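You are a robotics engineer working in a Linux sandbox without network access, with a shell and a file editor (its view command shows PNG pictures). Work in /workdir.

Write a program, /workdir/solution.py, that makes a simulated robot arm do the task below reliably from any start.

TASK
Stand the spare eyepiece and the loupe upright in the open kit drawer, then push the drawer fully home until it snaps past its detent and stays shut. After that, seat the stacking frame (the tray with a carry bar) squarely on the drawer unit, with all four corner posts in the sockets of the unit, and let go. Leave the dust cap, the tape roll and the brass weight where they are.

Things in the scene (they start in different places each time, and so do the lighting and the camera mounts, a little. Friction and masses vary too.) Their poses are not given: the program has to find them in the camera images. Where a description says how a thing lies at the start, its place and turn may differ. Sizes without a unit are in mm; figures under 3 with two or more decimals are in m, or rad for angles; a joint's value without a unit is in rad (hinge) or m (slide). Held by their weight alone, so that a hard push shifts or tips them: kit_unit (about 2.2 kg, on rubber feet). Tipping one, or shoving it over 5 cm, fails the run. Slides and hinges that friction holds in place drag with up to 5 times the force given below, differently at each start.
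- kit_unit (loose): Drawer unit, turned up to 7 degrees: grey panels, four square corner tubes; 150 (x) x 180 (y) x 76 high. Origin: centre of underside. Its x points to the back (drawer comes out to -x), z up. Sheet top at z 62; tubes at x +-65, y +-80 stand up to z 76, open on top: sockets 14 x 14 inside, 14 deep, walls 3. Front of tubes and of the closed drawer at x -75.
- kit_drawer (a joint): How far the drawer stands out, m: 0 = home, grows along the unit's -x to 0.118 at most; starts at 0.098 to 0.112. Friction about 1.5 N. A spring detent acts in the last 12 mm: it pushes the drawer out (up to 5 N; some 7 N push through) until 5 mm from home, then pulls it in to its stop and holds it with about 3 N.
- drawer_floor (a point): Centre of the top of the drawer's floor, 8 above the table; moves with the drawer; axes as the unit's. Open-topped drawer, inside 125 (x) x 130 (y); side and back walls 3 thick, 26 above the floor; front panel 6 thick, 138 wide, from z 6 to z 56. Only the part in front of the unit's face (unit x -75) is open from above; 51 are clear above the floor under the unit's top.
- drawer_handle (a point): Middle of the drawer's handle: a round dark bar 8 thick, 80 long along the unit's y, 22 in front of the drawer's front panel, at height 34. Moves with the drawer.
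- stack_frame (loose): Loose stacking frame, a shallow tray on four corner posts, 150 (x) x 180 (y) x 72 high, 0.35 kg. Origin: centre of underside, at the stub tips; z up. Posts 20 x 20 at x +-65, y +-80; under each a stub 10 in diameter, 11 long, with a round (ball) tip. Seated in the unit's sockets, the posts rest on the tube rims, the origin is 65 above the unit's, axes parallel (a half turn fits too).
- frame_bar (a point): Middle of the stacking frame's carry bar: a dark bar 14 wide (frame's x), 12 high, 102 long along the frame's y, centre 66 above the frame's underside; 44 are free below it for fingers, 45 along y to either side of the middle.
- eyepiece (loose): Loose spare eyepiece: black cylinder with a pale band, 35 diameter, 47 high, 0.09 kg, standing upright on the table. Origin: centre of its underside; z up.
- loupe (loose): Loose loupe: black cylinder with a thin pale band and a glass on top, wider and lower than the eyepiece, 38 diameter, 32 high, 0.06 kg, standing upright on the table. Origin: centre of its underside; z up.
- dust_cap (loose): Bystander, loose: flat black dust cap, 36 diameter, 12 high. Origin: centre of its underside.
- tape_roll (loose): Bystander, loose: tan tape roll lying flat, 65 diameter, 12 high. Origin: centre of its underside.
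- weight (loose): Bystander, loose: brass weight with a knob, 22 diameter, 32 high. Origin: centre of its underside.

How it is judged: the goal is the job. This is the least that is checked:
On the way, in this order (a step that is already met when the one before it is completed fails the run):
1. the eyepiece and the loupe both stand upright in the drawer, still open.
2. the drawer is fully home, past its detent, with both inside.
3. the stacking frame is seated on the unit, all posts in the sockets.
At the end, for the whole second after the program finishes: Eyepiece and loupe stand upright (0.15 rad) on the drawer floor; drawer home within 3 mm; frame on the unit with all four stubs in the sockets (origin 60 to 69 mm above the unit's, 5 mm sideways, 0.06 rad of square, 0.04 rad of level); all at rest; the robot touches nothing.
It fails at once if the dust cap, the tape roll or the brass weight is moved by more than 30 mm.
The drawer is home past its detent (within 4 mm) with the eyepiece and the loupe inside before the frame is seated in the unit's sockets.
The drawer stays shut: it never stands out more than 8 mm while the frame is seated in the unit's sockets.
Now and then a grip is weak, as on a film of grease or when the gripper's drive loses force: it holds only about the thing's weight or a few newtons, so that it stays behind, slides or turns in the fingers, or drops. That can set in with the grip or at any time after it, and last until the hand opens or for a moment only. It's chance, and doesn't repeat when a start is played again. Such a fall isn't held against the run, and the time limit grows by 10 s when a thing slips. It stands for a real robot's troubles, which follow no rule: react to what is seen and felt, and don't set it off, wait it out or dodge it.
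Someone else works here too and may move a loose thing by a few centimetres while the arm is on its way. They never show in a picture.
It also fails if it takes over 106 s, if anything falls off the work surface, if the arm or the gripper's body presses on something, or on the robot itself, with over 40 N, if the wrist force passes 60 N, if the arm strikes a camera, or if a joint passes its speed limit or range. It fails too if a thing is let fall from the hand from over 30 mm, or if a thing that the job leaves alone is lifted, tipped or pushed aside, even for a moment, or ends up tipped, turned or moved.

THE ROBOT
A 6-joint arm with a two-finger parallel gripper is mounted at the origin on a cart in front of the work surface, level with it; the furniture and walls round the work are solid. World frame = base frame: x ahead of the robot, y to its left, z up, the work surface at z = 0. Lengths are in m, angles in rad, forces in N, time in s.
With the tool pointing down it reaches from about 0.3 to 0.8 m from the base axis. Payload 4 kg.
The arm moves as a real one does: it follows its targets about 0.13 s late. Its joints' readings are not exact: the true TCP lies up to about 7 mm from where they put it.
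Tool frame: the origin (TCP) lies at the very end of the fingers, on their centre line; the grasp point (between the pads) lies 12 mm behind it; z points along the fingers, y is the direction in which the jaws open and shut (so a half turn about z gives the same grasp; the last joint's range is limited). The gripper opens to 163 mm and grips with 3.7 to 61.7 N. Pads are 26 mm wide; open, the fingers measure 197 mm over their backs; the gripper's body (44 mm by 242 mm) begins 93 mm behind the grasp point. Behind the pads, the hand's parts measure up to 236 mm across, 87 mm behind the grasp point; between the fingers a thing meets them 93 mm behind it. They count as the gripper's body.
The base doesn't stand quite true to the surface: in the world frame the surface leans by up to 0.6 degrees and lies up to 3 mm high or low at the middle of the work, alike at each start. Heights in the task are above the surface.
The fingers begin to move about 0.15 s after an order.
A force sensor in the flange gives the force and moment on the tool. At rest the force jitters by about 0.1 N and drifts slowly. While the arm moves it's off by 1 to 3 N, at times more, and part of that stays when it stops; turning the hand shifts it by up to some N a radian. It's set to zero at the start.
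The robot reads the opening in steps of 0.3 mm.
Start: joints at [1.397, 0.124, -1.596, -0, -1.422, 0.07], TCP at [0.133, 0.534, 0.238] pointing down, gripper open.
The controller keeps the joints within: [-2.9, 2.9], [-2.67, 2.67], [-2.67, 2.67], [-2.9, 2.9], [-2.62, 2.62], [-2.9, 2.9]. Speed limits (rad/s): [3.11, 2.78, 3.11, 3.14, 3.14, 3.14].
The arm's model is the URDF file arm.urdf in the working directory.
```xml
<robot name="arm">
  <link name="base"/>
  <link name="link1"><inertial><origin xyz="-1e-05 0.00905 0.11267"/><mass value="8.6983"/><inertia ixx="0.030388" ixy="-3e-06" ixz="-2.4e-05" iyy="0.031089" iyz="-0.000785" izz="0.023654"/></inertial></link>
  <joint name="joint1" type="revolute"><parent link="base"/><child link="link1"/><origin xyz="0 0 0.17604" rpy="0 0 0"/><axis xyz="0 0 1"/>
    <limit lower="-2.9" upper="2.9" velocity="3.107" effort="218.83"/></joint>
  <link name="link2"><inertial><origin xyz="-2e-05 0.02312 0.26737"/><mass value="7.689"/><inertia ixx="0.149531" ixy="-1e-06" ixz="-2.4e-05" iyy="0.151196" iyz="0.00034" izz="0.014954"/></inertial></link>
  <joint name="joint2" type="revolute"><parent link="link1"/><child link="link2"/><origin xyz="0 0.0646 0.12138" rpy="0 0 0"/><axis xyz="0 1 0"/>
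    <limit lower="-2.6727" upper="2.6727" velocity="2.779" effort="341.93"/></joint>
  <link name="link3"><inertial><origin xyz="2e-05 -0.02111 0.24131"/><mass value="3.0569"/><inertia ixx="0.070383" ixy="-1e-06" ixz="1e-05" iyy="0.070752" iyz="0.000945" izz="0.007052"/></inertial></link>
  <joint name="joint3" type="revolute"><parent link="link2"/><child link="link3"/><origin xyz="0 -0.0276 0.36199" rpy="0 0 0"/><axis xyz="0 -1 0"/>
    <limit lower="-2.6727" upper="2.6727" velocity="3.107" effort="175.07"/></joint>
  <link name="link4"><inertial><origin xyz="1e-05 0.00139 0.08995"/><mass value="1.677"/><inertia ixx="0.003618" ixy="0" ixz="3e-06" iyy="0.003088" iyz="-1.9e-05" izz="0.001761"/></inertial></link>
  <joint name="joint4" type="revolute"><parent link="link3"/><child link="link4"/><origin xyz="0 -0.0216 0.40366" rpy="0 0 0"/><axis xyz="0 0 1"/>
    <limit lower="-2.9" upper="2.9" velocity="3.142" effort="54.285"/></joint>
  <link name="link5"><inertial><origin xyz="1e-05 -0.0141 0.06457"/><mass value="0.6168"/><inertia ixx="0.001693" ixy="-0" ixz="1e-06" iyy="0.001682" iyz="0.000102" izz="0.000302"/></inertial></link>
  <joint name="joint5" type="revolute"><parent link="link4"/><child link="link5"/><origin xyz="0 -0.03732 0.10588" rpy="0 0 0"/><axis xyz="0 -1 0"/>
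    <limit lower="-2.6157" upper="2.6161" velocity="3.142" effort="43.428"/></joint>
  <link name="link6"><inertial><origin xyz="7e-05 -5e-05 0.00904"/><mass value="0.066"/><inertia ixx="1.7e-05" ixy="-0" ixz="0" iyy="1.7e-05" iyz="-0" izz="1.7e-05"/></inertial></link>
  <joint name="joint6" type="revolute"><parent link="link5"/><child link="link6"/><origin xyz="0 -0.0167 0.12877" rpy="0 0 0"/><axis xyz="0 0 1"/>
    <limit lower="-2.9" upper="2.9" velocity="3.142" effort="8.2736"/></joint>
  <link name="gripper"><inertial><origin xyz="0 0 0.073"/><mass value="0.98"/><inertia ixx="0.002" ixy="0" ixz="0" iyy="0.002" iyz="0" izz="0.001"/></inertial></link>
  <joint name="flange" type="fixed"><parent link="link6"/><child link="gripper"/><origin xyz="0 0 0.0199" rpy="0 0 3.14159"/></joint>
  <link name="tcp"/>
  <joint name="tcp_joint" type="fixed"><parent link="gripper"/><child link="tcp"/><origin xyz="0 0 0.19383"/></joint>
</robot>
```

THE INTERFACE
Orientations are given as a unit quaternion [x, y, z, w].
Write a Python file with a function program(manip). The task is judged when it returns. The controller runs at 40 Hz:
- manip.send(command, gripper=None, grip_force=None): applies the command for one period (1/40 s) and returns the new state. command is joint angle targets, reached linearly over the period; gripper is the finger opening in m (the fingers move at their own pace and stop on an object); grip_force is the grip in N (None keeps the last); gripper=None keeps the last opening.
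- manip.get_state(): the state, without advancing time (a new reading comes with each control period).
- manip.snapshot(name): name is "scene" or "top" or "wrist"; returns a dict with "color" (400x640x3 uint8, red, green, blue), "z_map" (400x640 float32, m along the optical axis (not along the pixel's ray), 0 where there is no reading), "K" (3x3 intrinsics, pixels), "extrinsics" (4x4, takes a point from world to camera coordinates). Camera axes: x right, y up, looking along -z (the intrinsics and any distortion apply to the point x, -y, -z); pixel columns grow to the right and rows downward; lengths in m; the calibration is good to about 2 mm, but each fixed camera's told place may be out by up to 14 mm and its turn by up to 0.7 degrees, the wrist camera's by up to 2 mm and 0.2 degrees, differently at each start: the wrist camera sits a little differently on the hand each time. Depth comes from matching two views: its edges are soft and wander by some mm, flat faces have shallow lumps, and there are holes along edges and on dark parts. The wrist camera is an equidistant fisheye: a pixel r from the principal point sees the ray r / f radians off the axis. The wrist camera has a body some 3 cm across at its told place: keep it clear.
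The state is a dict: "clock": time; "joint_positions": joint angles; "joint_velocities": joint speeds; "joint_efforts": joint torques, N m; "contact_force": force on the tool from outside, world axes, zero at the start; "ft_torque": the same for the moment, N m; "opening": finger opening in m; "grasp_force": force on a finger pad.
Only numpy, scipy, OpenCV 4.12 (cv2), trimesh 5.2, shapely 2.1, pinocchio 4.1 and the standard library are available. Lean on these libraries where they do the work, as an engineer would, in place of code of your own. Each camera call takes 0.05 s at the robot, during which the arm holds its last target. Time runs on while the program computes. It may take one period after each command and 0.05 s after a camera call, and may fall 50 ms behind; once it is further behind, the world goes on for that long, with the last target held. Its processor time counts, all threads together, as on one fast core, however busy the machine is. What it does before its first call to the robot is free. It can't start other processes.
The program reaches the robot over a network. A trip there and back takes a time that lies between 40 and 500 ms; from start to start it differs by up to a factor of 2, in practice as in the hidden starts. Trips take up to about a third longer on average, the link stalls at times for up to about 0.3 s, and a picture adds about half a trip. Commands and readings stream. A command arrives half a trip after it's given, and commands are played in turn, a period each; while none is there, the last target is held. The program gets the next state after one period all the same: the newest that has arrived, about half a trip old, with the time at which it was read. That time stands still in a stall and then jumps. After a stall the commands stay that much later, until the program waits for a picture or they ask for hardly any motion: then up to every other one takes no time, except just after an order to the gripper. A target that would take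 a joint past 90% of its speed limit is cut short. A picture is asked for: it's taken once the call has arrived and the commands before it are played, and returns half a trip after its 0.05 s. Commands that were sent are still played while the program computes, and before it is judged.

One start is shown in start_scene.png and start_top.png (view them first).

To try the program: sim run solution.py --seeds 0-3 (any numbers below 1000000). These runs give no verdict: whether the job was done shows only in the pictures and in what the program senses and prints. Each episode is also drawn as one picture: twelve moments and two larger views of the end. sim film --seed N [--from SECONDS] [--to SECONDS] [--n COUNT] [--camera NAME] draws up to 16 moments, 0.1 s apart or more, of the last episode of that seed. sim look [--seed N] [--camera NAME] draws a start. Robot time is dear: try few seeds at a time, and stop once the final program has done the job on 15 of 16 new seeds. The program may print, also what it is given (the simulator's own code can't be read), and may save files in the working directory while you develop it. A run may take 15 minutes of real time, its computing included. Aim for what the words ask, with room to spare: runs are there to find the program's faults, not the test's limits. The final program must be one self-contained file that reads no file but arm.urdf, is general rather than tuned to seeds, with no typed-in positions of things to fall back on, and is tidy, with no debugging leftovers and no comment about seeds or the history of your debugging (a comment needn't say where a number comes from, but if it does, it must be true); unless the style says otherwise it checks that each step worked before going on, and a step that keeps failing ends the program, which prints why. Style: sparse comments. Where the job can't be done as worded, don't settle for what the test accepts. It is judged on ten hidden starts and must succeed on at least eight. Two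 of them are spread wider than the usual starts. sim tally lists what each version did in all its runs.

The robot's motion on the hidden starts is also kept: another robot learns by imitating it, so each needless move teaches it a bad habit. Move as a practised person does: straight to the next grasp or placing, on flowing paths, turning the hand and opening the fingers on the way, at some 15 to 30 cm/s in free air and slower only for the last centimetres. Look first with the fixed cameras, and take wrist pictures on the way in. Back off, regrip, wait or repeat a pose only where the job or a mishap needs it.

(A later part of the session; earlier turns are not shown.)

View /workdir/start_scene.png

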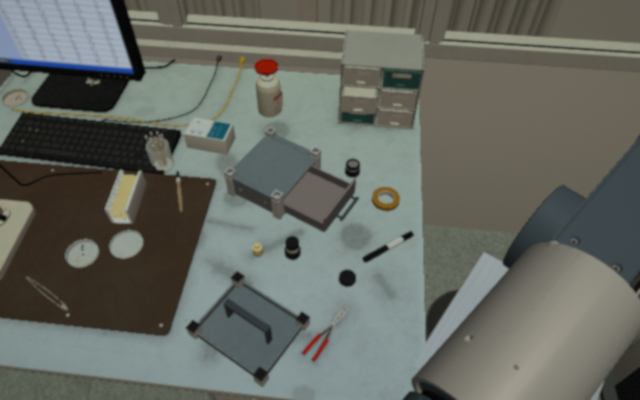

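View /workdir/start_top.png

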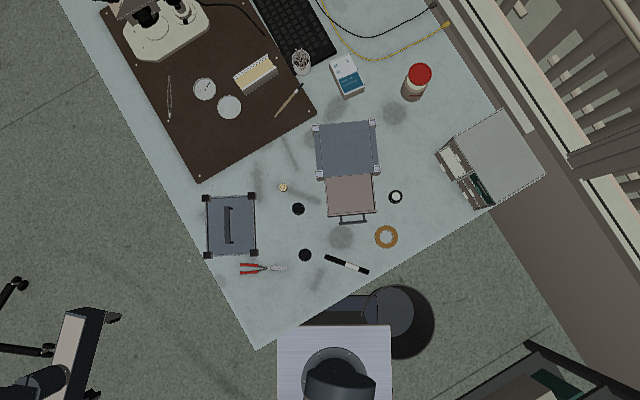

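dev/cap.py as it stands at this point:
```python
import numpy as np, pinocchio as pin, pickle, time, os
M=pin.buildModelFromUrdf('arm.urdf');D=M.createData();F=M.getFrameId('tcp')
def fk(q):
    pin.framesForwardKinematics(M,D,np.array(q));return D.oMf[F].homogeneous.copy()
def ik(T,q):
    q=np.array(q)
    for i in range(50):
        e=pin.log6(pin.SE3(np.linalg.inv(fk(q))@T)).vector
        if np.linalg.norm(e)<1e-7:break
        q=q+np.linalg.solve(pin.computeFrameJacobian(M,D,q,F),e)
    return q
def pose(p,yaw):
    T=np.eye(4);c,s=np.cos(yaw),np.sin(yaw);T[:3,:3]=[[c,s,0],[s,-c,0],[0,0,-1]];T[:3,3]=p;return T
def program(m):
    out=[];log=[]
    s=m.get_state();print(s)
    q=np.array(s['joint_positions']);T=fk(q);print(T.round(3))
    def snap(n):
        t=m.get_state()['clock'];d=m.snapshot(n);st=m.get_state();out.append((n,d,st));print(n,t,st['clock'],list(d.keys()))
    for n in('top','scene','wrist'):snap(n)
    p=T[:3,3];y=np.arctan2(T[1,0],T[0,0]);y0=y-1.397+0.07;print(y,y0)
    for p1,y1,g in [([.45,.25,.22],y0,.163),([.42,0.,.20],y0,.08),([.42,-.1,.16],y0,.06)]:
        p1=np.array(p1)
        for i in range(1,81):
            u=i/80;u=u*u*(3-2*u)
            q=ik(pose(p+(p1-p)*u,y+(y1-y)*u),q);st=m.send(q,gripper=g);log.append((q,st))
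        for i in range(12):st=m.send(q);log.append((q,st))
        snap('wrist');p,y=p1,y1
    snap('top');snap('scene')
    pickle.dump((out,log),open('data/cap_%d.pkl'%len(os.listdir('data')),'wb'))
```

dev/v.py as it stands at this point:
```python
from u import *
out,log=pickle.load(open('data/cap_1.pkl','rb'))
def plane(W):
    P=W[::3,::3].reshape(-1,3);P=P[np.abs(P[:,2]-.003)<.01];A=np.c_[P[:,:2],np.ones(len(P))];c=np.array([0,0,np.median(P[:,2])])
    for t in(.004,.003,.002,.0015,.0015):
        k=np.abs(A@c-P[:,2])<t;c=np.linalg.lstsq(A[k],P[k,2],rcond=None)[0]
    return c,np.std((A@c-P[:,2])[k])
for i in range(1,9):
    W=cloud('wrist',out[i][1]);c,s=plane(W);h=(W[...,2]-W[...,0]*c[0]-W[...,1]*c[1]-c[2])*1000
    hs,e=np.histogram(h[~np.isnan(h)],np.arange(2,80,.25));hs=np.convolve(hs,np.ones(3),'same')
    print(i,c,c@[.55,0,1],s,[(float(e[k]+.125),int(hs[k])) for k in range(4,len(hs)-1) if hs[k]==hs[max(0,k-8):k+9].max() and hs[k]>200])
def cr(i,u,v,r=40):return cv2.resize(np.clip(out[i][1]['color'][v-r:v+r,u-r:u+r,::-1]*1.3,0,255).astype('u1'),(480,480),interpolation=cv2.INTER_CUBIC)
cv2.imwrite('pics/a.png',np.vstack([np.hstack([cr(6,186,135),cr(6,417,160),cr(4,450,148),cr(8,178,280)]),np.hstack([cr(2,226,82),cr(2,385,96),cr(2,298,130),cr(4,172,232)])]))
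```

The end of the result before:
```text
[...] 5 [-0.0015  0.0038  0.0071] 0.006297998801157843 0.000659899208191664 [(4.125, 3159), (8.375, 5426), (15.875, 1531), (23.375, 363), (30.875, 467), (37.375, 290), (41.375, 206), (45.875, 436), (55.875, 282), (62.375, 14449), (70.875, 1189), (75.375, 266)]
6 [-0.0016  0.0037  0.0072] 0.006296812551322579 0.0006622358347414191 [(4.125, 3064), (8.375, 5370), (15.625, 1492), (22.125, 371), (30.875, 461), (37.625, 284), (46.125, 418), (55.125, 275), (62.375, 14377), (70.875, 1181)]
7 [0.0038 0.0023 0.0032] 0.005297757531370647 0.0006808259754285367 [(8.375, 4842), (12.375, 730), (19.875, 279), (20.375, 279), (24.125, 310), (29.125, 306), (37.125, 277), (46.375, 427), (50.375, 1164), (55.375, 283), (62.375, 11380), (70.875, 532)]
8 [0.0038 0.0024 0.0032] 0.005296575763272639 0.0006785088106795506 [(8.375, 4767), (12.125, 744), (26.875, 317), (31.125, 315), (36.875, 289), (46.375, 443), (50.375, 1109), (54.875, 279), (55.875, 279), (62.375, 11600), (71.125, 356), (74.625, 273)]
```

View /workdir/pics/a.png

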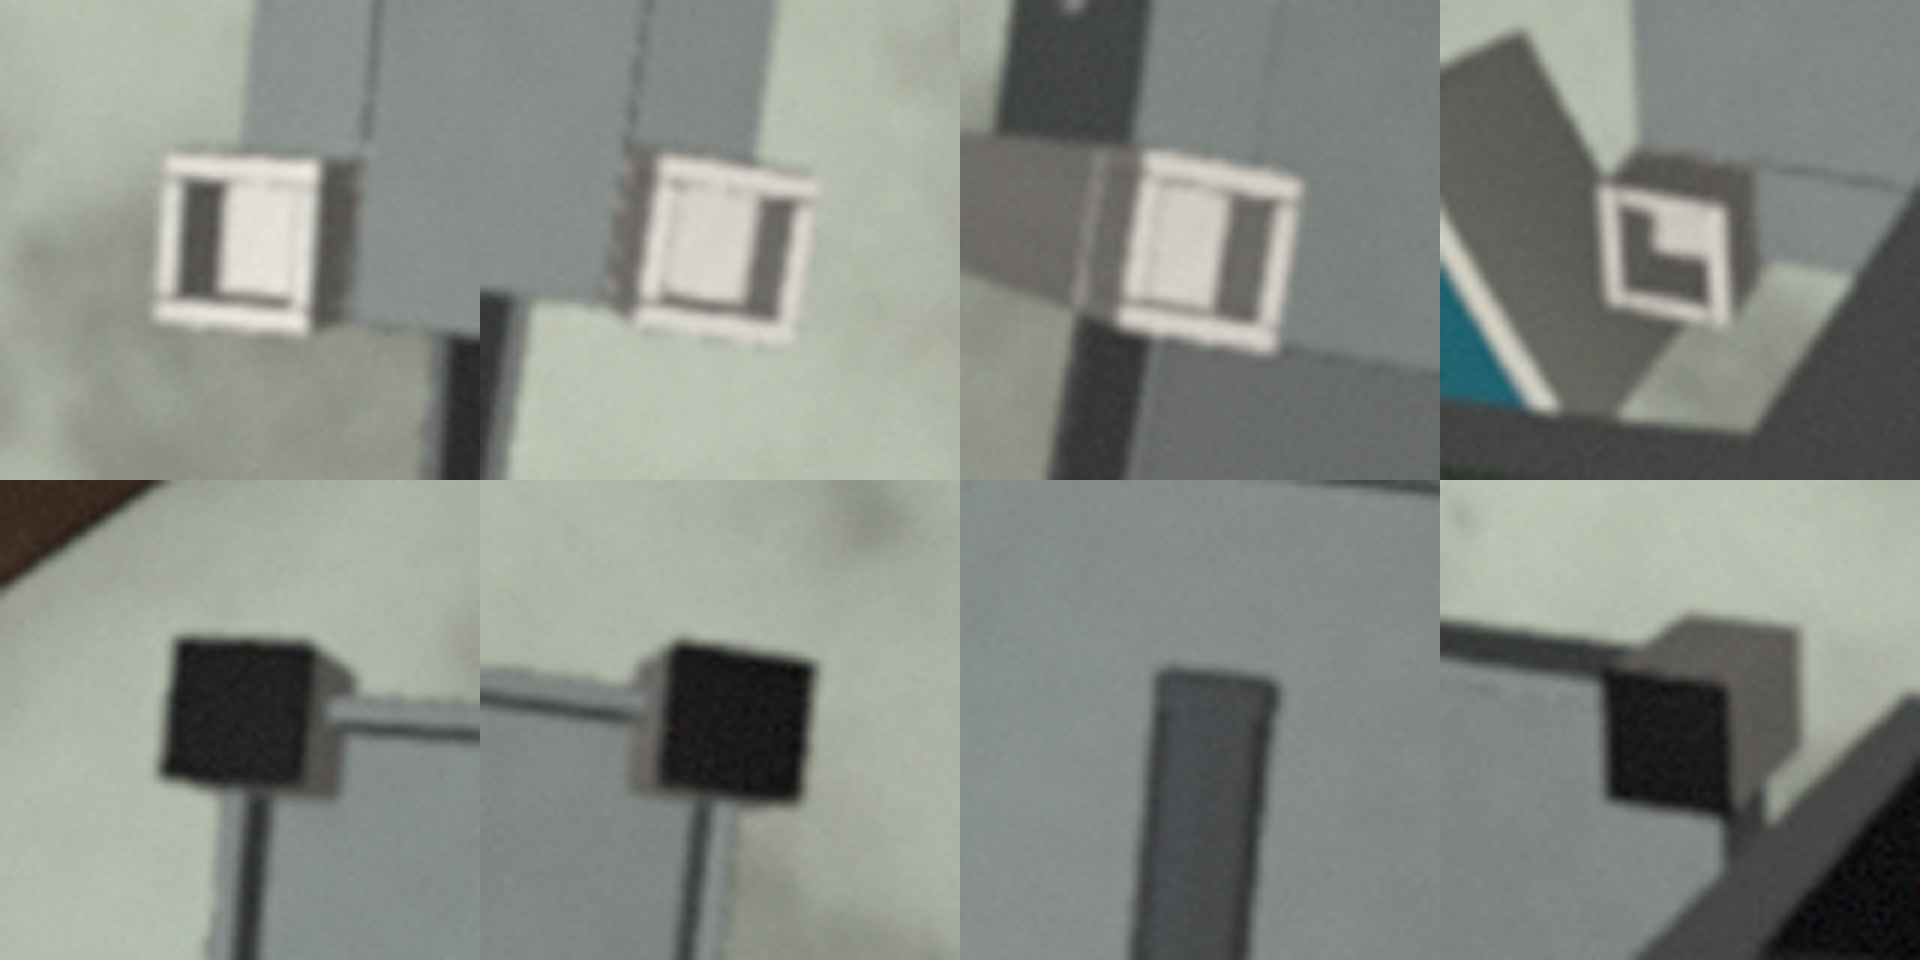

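```bash
cd /workdir; cat > dev/p1.py <<'E'
"""Stow the eyepiece and the loupe in the kit drawer, shut it, and seat the stacking frame on the unit."""
from dataclasses import dataclass

import cv2
import numpy as np
import pinocchio as pin
from scipy import ndimage
from scipy.optimize import least_squares
from scipy.spatial import ConvexHull
from scipy.spatial.transform import Rotation

cv2.setNumThreads(1)

DT = 1 / 40
DOWN = np.diag([1.0, -1.0, -1.0, 1.0])

# Height map of the space within the arm's reach.
CELL = 0.003
MAP_MIN = np.array([0.15, -0.6])
MAP_SHAPE = (284, 400)

CORNERS = np.array([[0.065, 0.08], [0.065, -0.08], [-0.065, -0.08], [-0.065, 0.08]])
UNIT_FACE, SHEET_Z, TUBE_Z = -0.075, 0.062, 0.076
DRAWER_FLOOR_Z, PANEL, PANEL_Z = 0.008, 0.006, 0.056
HANDLE_X, HANDLE_Z, HANDLE_R = UNIT_FACE - 0.022, 0.034, 0.004
TRAY_Z, POST_Z, BAR_Z, BAR_WIDTH, SEATED_Z = 0.016, 0.042, 0.072, 0.014, 0.065

# Flat tops of a thing: (height, weight, rectangles as centre x, y and half sizes).
SQUARES = [(x, y, 0.01, 0.01) for x, y in CORNERS]
UNIT_TOPS = [(SHEET_Z, 1, [(0, 0, 0.075, 0.084)]), (TUBE_Z, 1, SQUARES)]
FRAME_TOPS = [(TRAY_Z, 0.5, [(0, 0, 0.07, 0.085)]), (POST_Z, 1, SQUARES), (BAR_Z, 2, [(0, 0, 0.007, 0.051)])]


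class Failure(Exception):
    """A step cannot be completed."""


def pose(x=0.0, y=0.0, z=0.0, yaw=0.0, pitch=0.0, roll=0.0):
    T = np.eye(4)
    T[:3, :3] = pin.rpy.rpyToMatrix(float(roll), float(pitch), float(yaw))
    T[:3, 3] = x, y, z
    return T


def coords(T, near_yaw=0.0):
    """Inverse of pose()."""
    roll, pitch, yaw = pin.rpy.matrixToRpy(T[:3, :3].copy())
    return np.array([*T[:3, 3], near_yaw + wrap(yaw - near_yaw), pitch, roll])


def wrap(angle, period=2 * np.pi):
    return (angle + period / 2) % period - period / 2


def apply(T, points):
    points = np.asarray(points)
    if points.ndim == 3:
        return cv2.transform(points, T[:3])
    return points @ T[:3, :3].T + T[:3, 3]


def inv(T):
    return np.linalg.inv(T)


def fit_plane(points, tolerances):
    """Pose that takes the plane z = 0 onto the dominant near-level plane among the points."""
    A, z = np.c_[points[:, :2], np.ones(len(points))], points[:, 2]
    counts, edges = np.histogram(z, np.arange(z.min(), z.max() + 2 * tolerances[0], tolerances[0]))
    c = np.array([0, 0, edges[counts.argmax()] + tolerances[0] / 2])
    for tolerance in tolerances:
        near = np.abs(A @ c - z) < tolerance
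        c = np.linalg.lstsq(A[near], z[near], rcond=None)[0]
    return pose(z=c[2], pitch=-np.arctan(c[0]), roll=np.arctan(c[1]))


def lattice(half_x, half_y, cell):
    nx, ny = round(half_x / cell), round(half_y / cell)
    return np.meshgrid(np.arange(-nx, nx + 1) * cell, np.arange(-ny, ny + 1) * cell, indexing="ij")


def peak(score):
    """Offset of a score map's maximum from the map's centre, in cells, and its value."""
    i, j = np.unravel_index(score.argmax(), score.shape)
    offset = np.array([i, j]) - (np.array(score.shape) - 1) / 2
    for axis, (line, k) in enumerate(((score[:, j], i), (score[i], j))):
        if 0 < k < len(line) - 1:
            offset[axis] += 0.5 * (line[k + 1] - line[k - 1]) / max(2 * line[k] - line[k - 1] - line[k + 1], 1e-9)
    return offset, float(score[i, j])


def correlate(image, template):
    return cv2.matchTemplate(image.astype(np.float32), template.astype(np.float32), cv2.TM_CCORR)


class View:
    """One picture, in a frame levelled on the work surface that it shows."""

    def __init__(self, shot, surface=np.eye(4), camera_in_tool=None, opening=0.0):
        self.fisheye = camera_in_tool is not None
        self.K = np.asarray(shot["K"], float)
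        self.gray = cv2.cvtColor(shot["color"], cv2.COLOR_RGB2GRAY).astype(np.float32)
        depth = np.asarray(shot["z_map"], np.float32)
        local = self.rays(depth.shape) * depth[..., None]
        self.valid = depth > 0
        self.hand = np.zeros(depth.shape, bool)
        if self.fisheye:
            self.in_tool = apply(camera_in_tool, local)
            x, y, z = cv2.split(cv2.absdiff(self.in_tool, (0, 0, 0.004, 0)))
            behind = self.in_tool[..., 2] < 0.004
            fingers = (x < 0.018) & (np.abs(y - opening / 2 - 0.009) < 0.013)
            body = (x < 0.06) & (y < 0.14) & (z > 0.07)
            hand = (self.valid & behind & (fingers | body)).astype(np.uint8)
            hand = cv2.morphologyEx(hand, cv2.MORPH_OPEN, np.ones((3, 3)))
            self.hand = cv2.dilate(hand, np.ones((13, 13))) > 0
        self.seen = self.valid & ~self.hand

        camera = inv(np.asarray(shot["extrinsics"], float))
        sample = apply(inv(surface) @ camera, local[::4, ::4][self.seen[::4, ::4]])
        band, tolerances = (0.012, (0.003, 0.002, 0.002, 0.0015)) if self.fisheye else (0.05, (0.012, 0.01, 0.008, 0.006, 0.005))
        reach = np.hypot(sample[:, 0], sample[:, 1])
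        sample = sample[(np.abs(sample[:, 2]) < band) & (reach > 0.3) & (reach < 0.9)]
        self.surface = surface @ fit_plane(sample, tolerances) if len(sample) > 500 else surface
        self.camera = inv(self.surface) @ camera
        self.points = apply(self.camera, local)
        if self.fisheye:
            self.tool = self.camera @ inv(camera_in_tool)

    def rays(self, shape):
        v, u = np.indices(shape, np.float32)
        x, y = (u - float(self.K[0, 2])) / float(self.K[0, 0]), (v - float(self.K[1, 2])) / float(self.K[1, 1])
        if self.fisheye:
            r = cv2.magnitude(x, y) + 1e-9
            stretch = np.tan(np.minimum(r, 1.5)) / r
            x, y = x * stretch, y * stretch
        return cv2.merge([x, -y, np.full(shape, -1, np.float32)])

    def slice(self, T, half_x, half_y, cell):
        """Look through a rectangle in the xy plane of T: brightness, and height of what is seen there
        above that plane (NaN without a reading, infinite behind the hand or outside the picture)."""
        X, Y = lattice(half_x, half_y, cell)
        x, y, z = cv2.split(apply(inv(self.camera) @ T, np.dstack([X, Y, 0 * X]).astype(np.float32)))
        r = cv2.magnitude(x, y) + 1e-9
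        scale = np.arctan2(r, -z) / r if self.fisheye else -1 / z
        u = (self.K[0, 2] + self.K[0, 0] * x * scale).astype(np.float32)
        v = (self.K[1, 2] - self.K[1, 1] * y * scale).astype(np.float32)
        height = apply(inv(T), cv2.remap(self.points, u, v, cv2.INTER_NEAREST))[..., 2]
        height[cv2.remap(self.valid.view(np.uint8), u, v, cv2.INTER_NEAREST) == 0] = np.nan
        height[cv2.remap(self.hand.view(np.uint8), u, v, cv2.INTER_NEAREST, borderValue=1) > 0] = np.inf
        return cv2.remap(self.gray, u, v, cv2.INTER_LINEAR), height

    def cloud(self, T, low, high, step=2):
        """Points that lie in a box in the frame T, in that frame."""
        points = apply(inv(T), np.ascontiguousarray(self.points[::step, ::step]))
        inside = cv2.inRange(points, np.array(low, float), np.array(high, float)) > 0
        return points[inside & self.seen[::step, ::step]].astype(float)

    def heights(self):
        """Height map, NaN where nothing was seen."""
        z = np.ascontiguousarray(self.points[..., 2])
        keep = self.seen.copy()
        if self.fisheye:
            z_seen = np.where(self.valid, z, cv2.medianBlur(z, 5))
            keep &= (cv2.morphologyEx(z_seen, cv2.MORPH_GRADIENT, np.ones((3, 3))) < 0.015) & (z < 0.22)
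            keep[1::2] = False
        points = self.points[keep]
        i, j = np.rint((points[:, :2] - MAP_MIN) / CELL).astype(int).T
        inside = (i >= 0) & (j >= 0) & (i < MAP_SHAPE[0]) & (j < MAP_SHAPE[1])
        grid = np.full(MAP_SHAPE[0] * MAP_SHAPE[1], -9, np.float32)
        np.maximum.at(grid, i[inside] * MAP_SHAPE[1] + j[inside], points[inside, 2])
        grid = grid.reshape(MAP_SHAPE)
        grid = np.where(grid > -9, grid, cv2.morphologyEx(grid, cv2.MORPH_CLOSE, np.ones((3, 3))))
        return np.where(grid > -9, grid, np.nan)


def evidence(height, tolerance):
    """+1 where a slice lies on a surface, -1 where it is empty, 0 where that is not known."""
    return (np.abs(height) <= tolerance).astype(np.float32) - (height < -tolerance)


def match_tops(view, tops, guess, reach, yaws, cell=0.003):
    """Best fit of a thing's flat tops, shifted and turned from the guess: its pose and the share that agrees."""
    tolerance, rim, size = (0.004 if view.fisheye else 0.008), 0.009, 0.129
    X, Y = lattice(size, size, cell)
    layers = [evidence(view.slice(guess @ pose(z=z), size + reach, size + reach, cell)[1], tolerance) for z, _, _ in tops]
    templates = []
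    for _, weight, rects in tops:
        gap = np.min([np.maximum(np.abs(X - x) - a, np.abs(Y - y) - b) for x, y, a, b in rects], axis=0)
        templates.append((weight * np.clip(-2 * gap / cell, -1, 1) * (gap < rim)).astype(np.float32))
    middle = (X.shape[0] - 1) / 2
    best = (-np.inf,)
    for yaw in yaws:
        turn = cv2.getRotationMatrix2D((middle, middle), np.degrees(yaw), 1)
        turned = cv2.warpAffine(np.dstack(templates), turn, X.shape)
        offset, score = peak(correlate(np.dstack(layers), turned))
        if score > best[0]:
            best = score, offset, yaw
    score, offset, yaw = best
    return guess @ pose(*offset * cell, yaw=yaw), score / np.abs(templates).sum()


def match_corners(view, T, z, polarity):
    """Refine a pose on the outlines of the four bright (+1) or dark (-1) squares at height z.
    Returns the pose and how many squares it rests on."""
    cell, size, reach = 0.0004, 0.012, 0.006
    X, Y = lattice(size, size, cell)
    gap = (np.maximum(np.abs(X), np.abs(Y)) - 0.01) / 0.0006
    outline = -polarity * gap * np.exp(-gap ** 2 / 2)
    outline = np.where(outline > 0, outline / outline[outline > 0].sum(), -outline / outline[outline < 0].sum())
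    model, found = [], []
    for corner in CORNERS:
        gray, height = view.slice(T @ pose(*corner, z), size + reach, size + reach, cell)
        offset, contrast = peak(correlate(np.log(gray + 20), outline))
        i, j = np.rint(offset + reach / cell).astype(int)
        covered = height[i:i + X.shape[0], j:j + X.shape[1]] > 0.01
        if contrast > 0.08 and covered.mean() < 0.1 and np.abs(offset).max() * cell < reach - cell:
            model.append(corner)
            found.append(corner + offset * cell)
    while model:
        a, b = np.array(model), np.array(found)
        yaw = np.angle(np.vdot((a - a.mean(0)) @ [1, 1j], (b - b.mean(0)) @ [1, 1j])) if len(a) > 1 else 0.0
        turned = a @ pose(yaw=yaw)[:2, :2].T
        shift = (b - turned).mean(0)
        misfit = np.linalg.norm(b - turned - shift, axis=1)
        if misfit.max() < 0.0012:
            DBG.append((a, b, misfit))
            return T @ pose(*shift, yaw=yaw), len(a)
        if len(a) == 2:
            break
        del model[misfit.argmax()], found[misfit.argmax()]
    return T, 0
DBG=[]

def dark_rounds(view):
    """Dark round things of about an eyepiece's size in a picture from above: (x, y, height, brightness of the middle)."""
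    surround = cv2.medianBlur(view.gray.astype(np.uint8), 41).astype(np.float32)
    near = view.valid & (np.abs(view.points[..., 2]) < 0.008)
    table = np.percentile(view.gray[near], 65)
    dark = ndimage.binary_fill_holes(view.gray < 0.55 * table)
    dark = cv2.morphologyEx(dark.astype(np.uint8), cv2.MORPH_OPEN, cv2.getStructuringElement(cv2.MORPH_ELLIPSE, (9, 9)))
    count, labels, stats, centres = cv2.connectedComponentsWithStats(dark)
    rays = view.rays(dark.shape) @ view.camera[:3, :3].T
    pixel = view.camera[2, 3] / view.K[0, 0]
    rounds = []
    for k in range(1, count):
        diameter = 2 * np.sqrt(stats[k, cv2.CC_STAT_AREA] / np.pi) * pixel
        if not 0.028 < diameter < 0.055 or stats[k, 2:4].max() * pixel > 0.07:
            continue
        blob = labels == k
        z = view.points[..., 2][blob & view.valid]
        height = np.percentile(z, 80) if len(z) > 10 else 0.02
        u, v = np.rint(centres[k]).astype(int)
        ray = rays[blob].mean(0)
        x, y, _ = view.camera[:3, 3] + ray * (height / 2 - view.camera[2, 3]) / ray[2]
        rounds.append((x, y, height, np.percentile(view.gray[blob], 88) / table, diameter, len(z)))
    return [r for r in rounds if -0.01 < r[2] < 0.07 and 0.25 < np.hypot(r[0], r[1]) < 0.85]
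E
cat > dev/v.py <<'E'
from p1 import *
import pickle,glob,time
from cap import fk
np.set_printoptions(precision=4,suppress=True,linewidth=150)
for f in ['data/cap_0.pkl']+sorted(glob.glob('data/fix*')):
    out,_=pickle.load(open(f,'rb'));t=time.process_time()
    v=View(out[0][1]);t1=time.process_time()
    U,a=match_tops(v,UNIT_TOPS,pose(.55,0),.36,np.radians(np.arange(-16,17,4)),.005)
    F,b=match_tops(v,FRAME_TOPS,pose(.55,0),.42,np.radians(np.arange(-90,90,7.5)),.005);t2=time.process_time()
    r=dark_rounds(v)
    print(coords(U)[[0,1,3]],round(a,2),coords(F)[[0,1,3]],round(b,2),np.array([t1-t,t2-t1,time.process_time()-t2]));print(np.array(r).round(3).tolist())
out,_=pickle.load(open('data/cap_1.pkl','rb'))
C=inv(fk(out[2][2]['joint_positions']))@inv(out[2][1]['extrinsics'])
for n,d,st in out[1:]:
    t=time.process_time();v=View(d,camera_in_tool=C,opening=st['opening']);t1=time.process_time();v.heights();t2=time.process_time()
    for tops,g,z,p in((UNIT_TOPS,pose(.69,-.17,0,-.05),TUBE_Z,1),(FRAME_TOPS,pose(.49,.2,0,1.5),POST_Z,-1)):
        t3=time.process_time();T,a=match_tops(v,tops,g,.06,np.radians(np.arange(-12,13,2)));T2,k=match_corners(v,T,z,p)
        print(coords(T)[[0,1,3]],round(a,2),coords(T2)[[0,1,3]],k,DBG[-1][2]*1000 if k else'',np.array([t1-t,t2-t1,time.process_time()-t3]))
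E
OMP_NUM_THREADS=1 python3 dev/v.py
```

```text
[ 0.694  -0.168  -0.0698] 0.7 [0.4929 0.1999 1.4399] 0.59 [0.0131 0.1136 0.0283]
[[0.847, -0.065, 0.051, 0.573, 0.053, 273.0], [0.592, 0.032, 0.029, 1.168, 0.037, 133.0], [0.5, -0.148, 0.024, 1.063, 0.048, 227.0], [0.456, -0.298, 0.044, 0.322, 0.038, 140.0], [0.383, 0.063, 0.017, 0.21, 0.036, 124.0]]
[ 0.6183 -0.0105  0.    ] 0.78 [ 0.4493  0.2949 -0.9163] 0.55 [0.0043 0.1168 0.0174]
[[0.844, -0.073, 0.048, 0.569, 0.054, 265.0], [0.797, -0.238, 0.068, 0.493, 0.038, 137.0], [0.506, 0.139, 0.031, 1.188, 0.038, 103.0], [0.457, -0.184, 0.04, 0.264, 0.036, 120.0], [0.353, 0.069, 0.014, 0.201, 0.035, 89.0]]
[ 0.6493 -0.1119 -0.1396] 0.73 [ 0.4098  0.3183 -1.0472] 0.54 [0.0037 0.1122 0.0156]
[[0.832, -0.057, 0.05, 0.557, 0.053, 273.0], [0.786, -0.222, 0.06, 0.466, 0.037, 130.0], [0.539, 0.22, 0.036, 0.252, 0.037, 84.0], [0.433, -0.327, 0.033, 1.206, 0.04, 131.0], [0.352, 0.099, 0.013, 0.231, 0.036, 129.0]]
[ 0.6546 -0.1338  0.0698] 0.74 [ 0.4941  0.2492 -1.0472] 0.59 [0.0035 0.1108 0.0167]
[[0.833, -0.044, 0.048, 0.582, 0.054, 287.0], [0.556, 0.048, 0.039, 0.262, 0.036, 121.0], [0.382, 0.072, 0.007, 0.19, 0.035, 26.0], [0.375, -0.173, 0.031, 1.199, 0.038, 101.0]]
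[ 0.6824 -0.1573 -0.0698] 0.74 [ 0.4822  0.214  -0.1309] 0.57 [0.0031 0.1119 0.0157]
[[0.669, 0.058, 0.027, 1.077, 0.039, 142.0], [0.494, -0.142, 0.025, 1.062, 0.048, 218.0], [0.444, -0.24, 0.037, 0.244, 0.037, 90.0], [0.401, 0.052, 0.013, 0.168, 0.034, 110.0]]
[ 0.6394 -0.1128 -0.0698] 0.69 [0.4648 0.21   0.3927] 0.57 [0.0034 0.1109 0.0168]
[[0.841, -0.065, 0.046, 0.565, 0.053, 262.0], [0.795, -0.231, 0.051, 0.427, 0.04, 147.0], [0.57, 0.048, 0.038, 0.244, 0.035, 72.0], [0.508, -0.224, 0.031, 1.237, 0.038, 133.0], [0.457, -0.105, 0.022, 1.053, 0.047, 195.0], [0.364, 0.073, 0.011, 0.224, 0.036, 112.0]]
[ 0.6441 -0.0849  0.    ] 0.75 [0.4726 0.2815 0.5236] 0.54 [0.0028 0.1131 0.0174]
[[0.842, -0.064, 0.054, 0.588, 0.053, 267.0], [0.506, 0.144, 0.043, 0.315, 0.035, 96.0], [0.481, -0.199, 0.029, 1.218, 0.038, 123.0], [0.386, 0.055, 0.011, 0.323, 0.034, 110.0]]
[ 0.6906 -0.151   0.    ] 0.72 [ 0.4952  0.2147 -1.1781] 0.56 [0.0035 0.1105 0.0146]
[[0.842, -0.061, 0.051, 0.563, 0.054, 286.0], [0.799, -0.226, 0.06, 0.439, 0.04, 160.0], [0.511, 0.069, 0.038, 0.225, 0.035, 119.0], [0.463, -0.231, 0.031, 1.206, 0.038, 109.0], [0.355, 0.078, 0.013, 0.188, 0.036, 98.0]]
[ 0.666  -0.1371  0.0698] 0.71 [0.4371 0.2228 0.    ] 0.57 [0.0036 0.1124 0.017 ]
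[[0.842, -0.072, 0.053, 0.556, 0.053, 266.0], [0.794, -0.237, 0.065, 0.481, 0.039, 142.0], [0.514, -0.264, 0.03, 1.204, 0.039, 137.0], [0.502, 0.085, 0.041, 0.241, 0.035, 108.0], [0.475, -0.155, 0.021, 1.058, 0.047, 209.0], [0.342, 0.063, 0.009, 0.175, 0.035, 119.0]]
[ 0.6495 -0.0871  0.0698] 0.7 [0.4363 0.279  0.5236] 0.53 [0.0031 0.1127 0.0171]
[[0.584, 0.087, 0.027, 1.225, 0.038, 122.0], [0.518, -0.309, 0.038, 0.22, 0.038, 139.0], [0.419, 0.093, 0.009, 0.163, 0.035, 115.0]]
[ 0.6326 -0.0635 -0.0698] 0.66 [0.4442 0.2772 0.7854] 0.57 [0.0034 0.1129 0.0168]
[[0.84, -0.057, 0.054, 0.584, 0.054, 270.0], [0.796, -0.218, 0.062, 0.527, 0.033, 103.0], [0.607, 0.158, 0.027, 1.173, 0.039, 138.0], [0.524, -0.198, 0.041, 0.307, 0.036, 102.0], [0.447, -0.046, 0.018, 1.04, 0.048, 211.0], [0.403, 0.103, 0.016, 0.32, 0.035, 114.0]]
[ 0.6751 -0.1484 -0.1396] 0.75 [0.4337 0.1738 0.3927] 0.56 [0.0031 0.1143 0.0156]
[[0.828, -0.063, 0.048, 0.57, 0.053, 270.0], [0.61, 0.062, 0.028, 1.163, 0.039, 146.0], [0.414, -0.179, 0.041, 0.225, 0.036, 113.0], [0.337, 0.092, 0.014, 0.232, 0.037, 132.0]]
[ 0.6242 -0.0174 -0.1396] 0.72 [ 0.4237  0.2731 -1.0472] 0.57 [0.0029 0.1178 0.017 ]
[[0.841, -0.052, 0.052, 0.558, 0.053, 263.0], [0.494, 0.155, 0.022, 1.225, 0.037, 103.0], [0.447, -0.141, 0.039, 0.178, 0.035, 115.0], [0.348, 0.089, 0.014, 0.155, 0.034, 108.0]]
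[ 0.6779 -0.0977  0.    ] 0.73 [0.461  0.2597 0.3927] 0.59 [0.0045 0.1168 0.0152]
[[0.817, -0.213, 0.064, 0.53, 0.034, 112.0], [0.64, 0.078, 0.023, 1.209, 0.038, 133.0], [0.45, -0.188, 0.044, 0.351, 0.037, 95.0], [0.396, 0.07, 0.012, 0.313, 0.036, 117.0]]
[ 0.6623 -0.0846  0.0698] 0.74 [ 0.46    0.1996 -1.309 ] 0.57 [0.0034 0.1143 0.0166]
[[0.842, -0.045, 0.048, 0.578, 0.053, 275.0], [0.543, 0.068, 0.024, 1.182, 0.038, 114.0], [0.528, -0.214, 0.042, 0.229, 0.037, 123.0], [0.387, 0.059, 0.012, 0.2, 0.036, 122.0]]
[ 0.6282 -0.0986 -0.1396] 0.64 [ 0.4731  0.2554 -0.5236] 0.59 [0.0033 0.1142 0.015 ]
[[0.845, -0.054, 0.051, 0.591, 0.053, 278.0], [0.799, -0.223, 0.065, 0.477, 0.041, 166.0], [0.558, 0.096, 0.026, 1.203, 0.038, 137.0], [0.452, -0.293, 0.04, 0.326, 0.037, 136.0], [0.375, 0.117, 0.015, 0.333, 0.036, 124.0]]
[ 0.6902 -0.1616 -0.0849] 0.26 [ 0.6902 -0.1616 -0.0849] 0  [0.0194 0.0044 0.0197]
[0.4888 0.2    1.5   ] 0.66 [0.488  0.2005 1.4631] 2 [0.7959 0.7959] [0.0194 0.0044 0.0277]
[ 0.6904 -0.1597 -0.0849] 0.27 [ 0.6904 -0.1597 -0.0849] 0  [0.0103 0.0042 0.0193]
[0.4894 0.2003 1.4651] 0.65 [0.4881 0.2004 1.463 ] 2 [0.8111 0.8111] [0.0103 0.0042 0.028 ]
[ 0.6885 -0.1704 -0.1198] 0.8 [ 0.6887 -0.1726 -0.1174] 3 [0.3882 0.5323 0.35  ] [0.0075 0.0044 0.0199]
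[0.4911 0.1963 1.4651] 0.27 [0.4895 0.1973 1.46  ] 2 [0.5614 0.5614] [0.0075 0.0044 0.0277]
[ 0.6884 -0.1705 -0.1198] 0.8 [ 0.6887 -0.1726 -0.1177] 3 [0.3537 0.4584 0.2904] [0.0078 0.0044 0.0202]
[0.491  0.1963 1.4651] 0.27 [0.4895 0.1974 1.4607] 2 [0.5791 0.5791] [0.0078 0.0044 0.0278]
[ 0.6868 -0.1738 -0.1198] 0.68 [ 0.6881 -0.1738 -0.1201] 2 [0.1191 0.1191] [0.0076 0.0044 0.0203]
[0.4876 0.1913 1.5   ] 0.33 [0.4861 0.1926 1.5   ] 1 [0.] [0.0076 0.0044 0.0274]
[ 0.6864 -0.174  -0.1198] 0.67 [ 0.6881 -0.1738 -0.1202] 2 [0.1495 0.1495] [0.0076 0.0042 0.0202]
[0.4893 0.1909 1.4651] 0.32 [0.4884 0.1953 1.4651] 1 [0.] [0.0076 0.0042 0.0275]
[ 0.6893 -0.174  -0.1198] 0.67 [ 0.6901 -0.1721 -0.1205] 3 [0.0629 0.1337 0.0708] [0.0074 0.0043 0.0208]
[0.5456 0.1359 1.2906] 0.0 [0.5456 0.1359 1.2906] 0  [0.0074 0.0043 0.0268]
[ 0.6899 -0.1742 -0.1198] 0.67 [ 0.6902 -0.1721 -0.1205] 3 [0.0304 0.0561 0.0378] [0.0072 0.0041 0.0201]
[0.5456 0.1359 1.2906] 0.0 [0.5456 0.1359 1.2906] 0  [0.0072 0.0041 0.027 ]
```

```bash
cd /workdir; python3 - <<'E'
s=open('dev/p1.py').read()
s=s[:s.index('def dark_rounds')]+'''
@dataclass(frozen=True)
class Cylinder:
    name: str
    radius: float
    top_radius: float
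    height: float
    glass: bool


EYEPIECE = Cylinder("eyepiece", 0.0175, 0.015, 0.047, False)
LOUPE = Cylinder("loupe", 0.019, 0.017, 0.032, True)


def ring_mean(image, inner, outer, cell):
    r = np.hypot(*lattice(outer, outer, cell))
    ring = ((r >= inner) & (r <= outer)).astype(np.float32)
    return cv2.filter2D(image.astype(np.float32), -1, ring / ring.sum())


def spot_from_above(view, item):
    """Places where a fixed camera may be seeing the cylinder, likeliest first."""
    cell, size = 0.002, (0.36, 0.54)
    centre = pose(0.55, 0, 0.028)
    gray, height = view.slice(centre, *size, cell)
    known = np.isfinite(height)
    gray = np.minimum(gray / np.percentile(gray[np.abs(height + centre[2, 3]) < 0.008], 65), 1)
    top = ring_mean(np.where(known, height + centre[2, 3], 0), 0, 0.01, cell) + 0.002 * item.height
    top /= ring_mean(known, 0, 0.01, cell) + 0.002
    black = ring_mean(gray, 0.013, 0.017, cell) if item.glass else ring_mean(gray, 0, 0.015, cell)
    middle = ring_mean(gray, 0, 0.007, cell)
    cost = (np.maximum(black - 0.2, 0) / 0.12) ** 2 + ((1 - ring_mean(gray, 0.024, 0.03, cell)) / 0.2) ** 2
    cost += ((top - item.height + 0.005) / 0.008) ** 2 + ((middle - (1.0 if item.glass else 0.2)) / 0.25) ** 2
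    i, j = np.nonzero((cost == cv2.erode(cost, np.ones((21, 21)))) & (cost < 30))
    places = centre[:2, 3] + np.c_[i, j] * cell - size
    DBG.append(np.sort(cost[i,j]))
    return places[np.argsort(cost[i, j])]
'''
open('dev/p1.py','w').write(s)
E
cat > dev/v.py <<'E'
from p1 import *
import pickle,glob,time
from cap import fk
np.set_printoptions(precision=3,suppress=True,linewidth=150)
for f in ['data/cap_0.pkl']+sorted(glob.glob('data/fix*')):
    out,_=pickle.load(open(f,'rb'))
    v=View(out[0][1]);t=time.process_time()
    for it in(EYEPIECE,LOUPE):
        r=spot_from_above(v,it);print(r[:2].ravel(),DBG[-1][:3],end=' | ')
    print(round(time.process_time()-t,3))
out,_=pickle.load(open('data/cap_1.pkl','rb'))
C=inv(fk(out[2][2]['joint_positions']))@inv(out[2][1]['extrinsics'])
ims=[]
for i in (2,4):
  n,d,st=out[i];v=View(d,camera_in_tool=C,opening=st['opening'])
  T,a=match_tops(v,FRAME_TOPS,pose(.49,.2,0,1.5),.06,np.radians(np.arange(-12,13,2)));T,k=match_corners(v,T,POST_Z,-1);print(DBG[-1][0]*1000,DBG[-1][1]*1000)
  for c in DBG[-1][0]:
    g,h=v.slice(T@pose(*c,POST_Z),.02,.02,.0001);g=cv2.cvtColor(np.clip(g*1.5,0,255).astype('u1'),8);cv2.rectangle(g,(100,100),(300,300),(0,0,255));ims.append(g);print(np.nanmedian(h[150:250,150:250]))
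img=np.zeros((401,401*4,3),'u1')
for o,(i,g) in enumerate(((4,(.594,.028)),(8,(.453,-.304)))):
  n,d,st=out[i];v=View(d,camera_in_tool=C,opening=st['opening'])
  P=v.cloud(pose(*g),(-.035,-.035,.003),(.035,.035,.06),1);top=P[P[:,2]>np.percentile(P[:,2],90)-.002];c=top[:,:2].mean(0);print(c,np.median(top[:,2]))
  r=np.hypot(*(P[:,:2]-c).T);img[(400-P[:,2]*6000).astype(int),(o*400+r*6000).astype(int)]=255
  g,h=v.slice(pose(*(c+g),np.median(top[:,2])),.04,.04,.0002);g=cv2.cvtColor(np.clip(g*1.5,0,255).astype('u1'),8);cv2.circle(g,(200,200),75,(0,0,255));img[:,802+o*401:1203+o*401]=g
img[400::-30,:800:5]=120;img[::5,:800:30]=120
cv2.imwrite('pics/a.png',np.vstack([np.hstack(ims),img]))
E
OMP_NUM_THREADS=1 python3 dev/v.py
```

View /workdir/pics/a.png

```text
[ 0.458 -0.298  0.578  0.256] [0.019 5.545 6.441] | [ 0.59   0.032  0.516 -0.198] [ 0.03  11.289 11.862] | 0.054
[ 0.458 -0.182  0.91   0.04 ] [0.039 4.891 5.71 ] | [0.506 0.14  0.886 0.086] [ 0.156 10.394 11.246] | 0.047
[0.542 0.218 0.508 0.308] [0.219 4.912 4.974] | [ 0.434 -0.328  0.878  0.102] [ 0.246 10.047 10.588] | 0.046
[0.55  0.05  0.382 0.076] [0.172 0.433 2.836] | [ 0.376 -0.172  0.8   -0.032] [ 0.171 10.425 10.459] | 0.05
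[ 0.444 -0.244  0.806 -0.242] [0.274 3.411 4.875] | [ 0.668  0.058  0.494 -0.158] [0.228 9.15  9.999] | 0.047
[ 0.572  0.044  0.792 -0.238] [0.368 4.002 5.601] | [ 0.508 -0.224  0.91   0.05 ] [0.195 9.351 9.622] | 0.047
[0.506 0.144 0.91  0.048] [0.67  5.315 6.042] | [ 0.482 -0.2    0.884  0.096] [ 1.132 10.541 10.9  ] | 0.05
[0.512 0.07  0.908 0.048] [0.255 1.961 4.37 ] | [ 0.464 -0.232  0.884  0.098] [ 0.085  9.589 10.562] | 0.047
[ 0.504  0.088  0.794 -0.24 ] [0.185 5.092 5.209] | [ 0.514 -0.262  0.886  0.086] [ 0.232  9.378 11.594] | 0.049
[ 0.514 -0.31   0.802 -0.23 ] [0.233 5.569 5.635] | [0.584 0.088 0.894 0.098] [ 0.021  8.425 10.182] | 0.047
[ 0.526 -0.2    0.91   0.056] [0.15  4.19  5.955] | [0.606 0.158 0.91  0.11 ] [0.32  9.934 9.983] | 0.048
[ 0.414 -0.182  0.458  0.276] [0.063 2.438 3.004] | [0.61  0.062 0.87  0.098] [0.037 9.333 9.83 ] | 0.049
[ 0.446 -0.144  0.79  -0.226] [0.218 4.033 4.475] | [0.494 0.154 0.91  0.062] [ 0.404 10.023 10.215] | 0.047
[ 0.45  -0.19   0.552  0.214] [0.586 7.675 7.855] | [ 0.64   0.078  0.448 -0.186] [ 0.703 10.753 11.597] | 0.05
[ 0.532 -0.214  0.368  0.246] [0.053 3.921 4.712] | [ 0.544  0.068  0.478 -0.12 ] [0.18  9.666 9.707] | 0.051
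[ 0.454 -0.294  0.796 -0.228] [0.798 6.346 6.923] | [ 0.558  0.096  0.452 -0.288] [ 0.813  9.288 10.033] | 0.049
[[ 65. -80.]
 [-65. -80.]] [[ 64.053 -78.785]
 [-64.325 -78.519]]
-0.00011686608
-6.986037e-05
[[ 65. -80.]
 [-65. -80.]] [[ 65.029 -78.708]
 [-63.812 -78.145]]
-7.557869e-05
-0.0002110079
[-0.005 -0.001] 0.030742691829800606
[0.004 0.002] 0.046916794031858444
```

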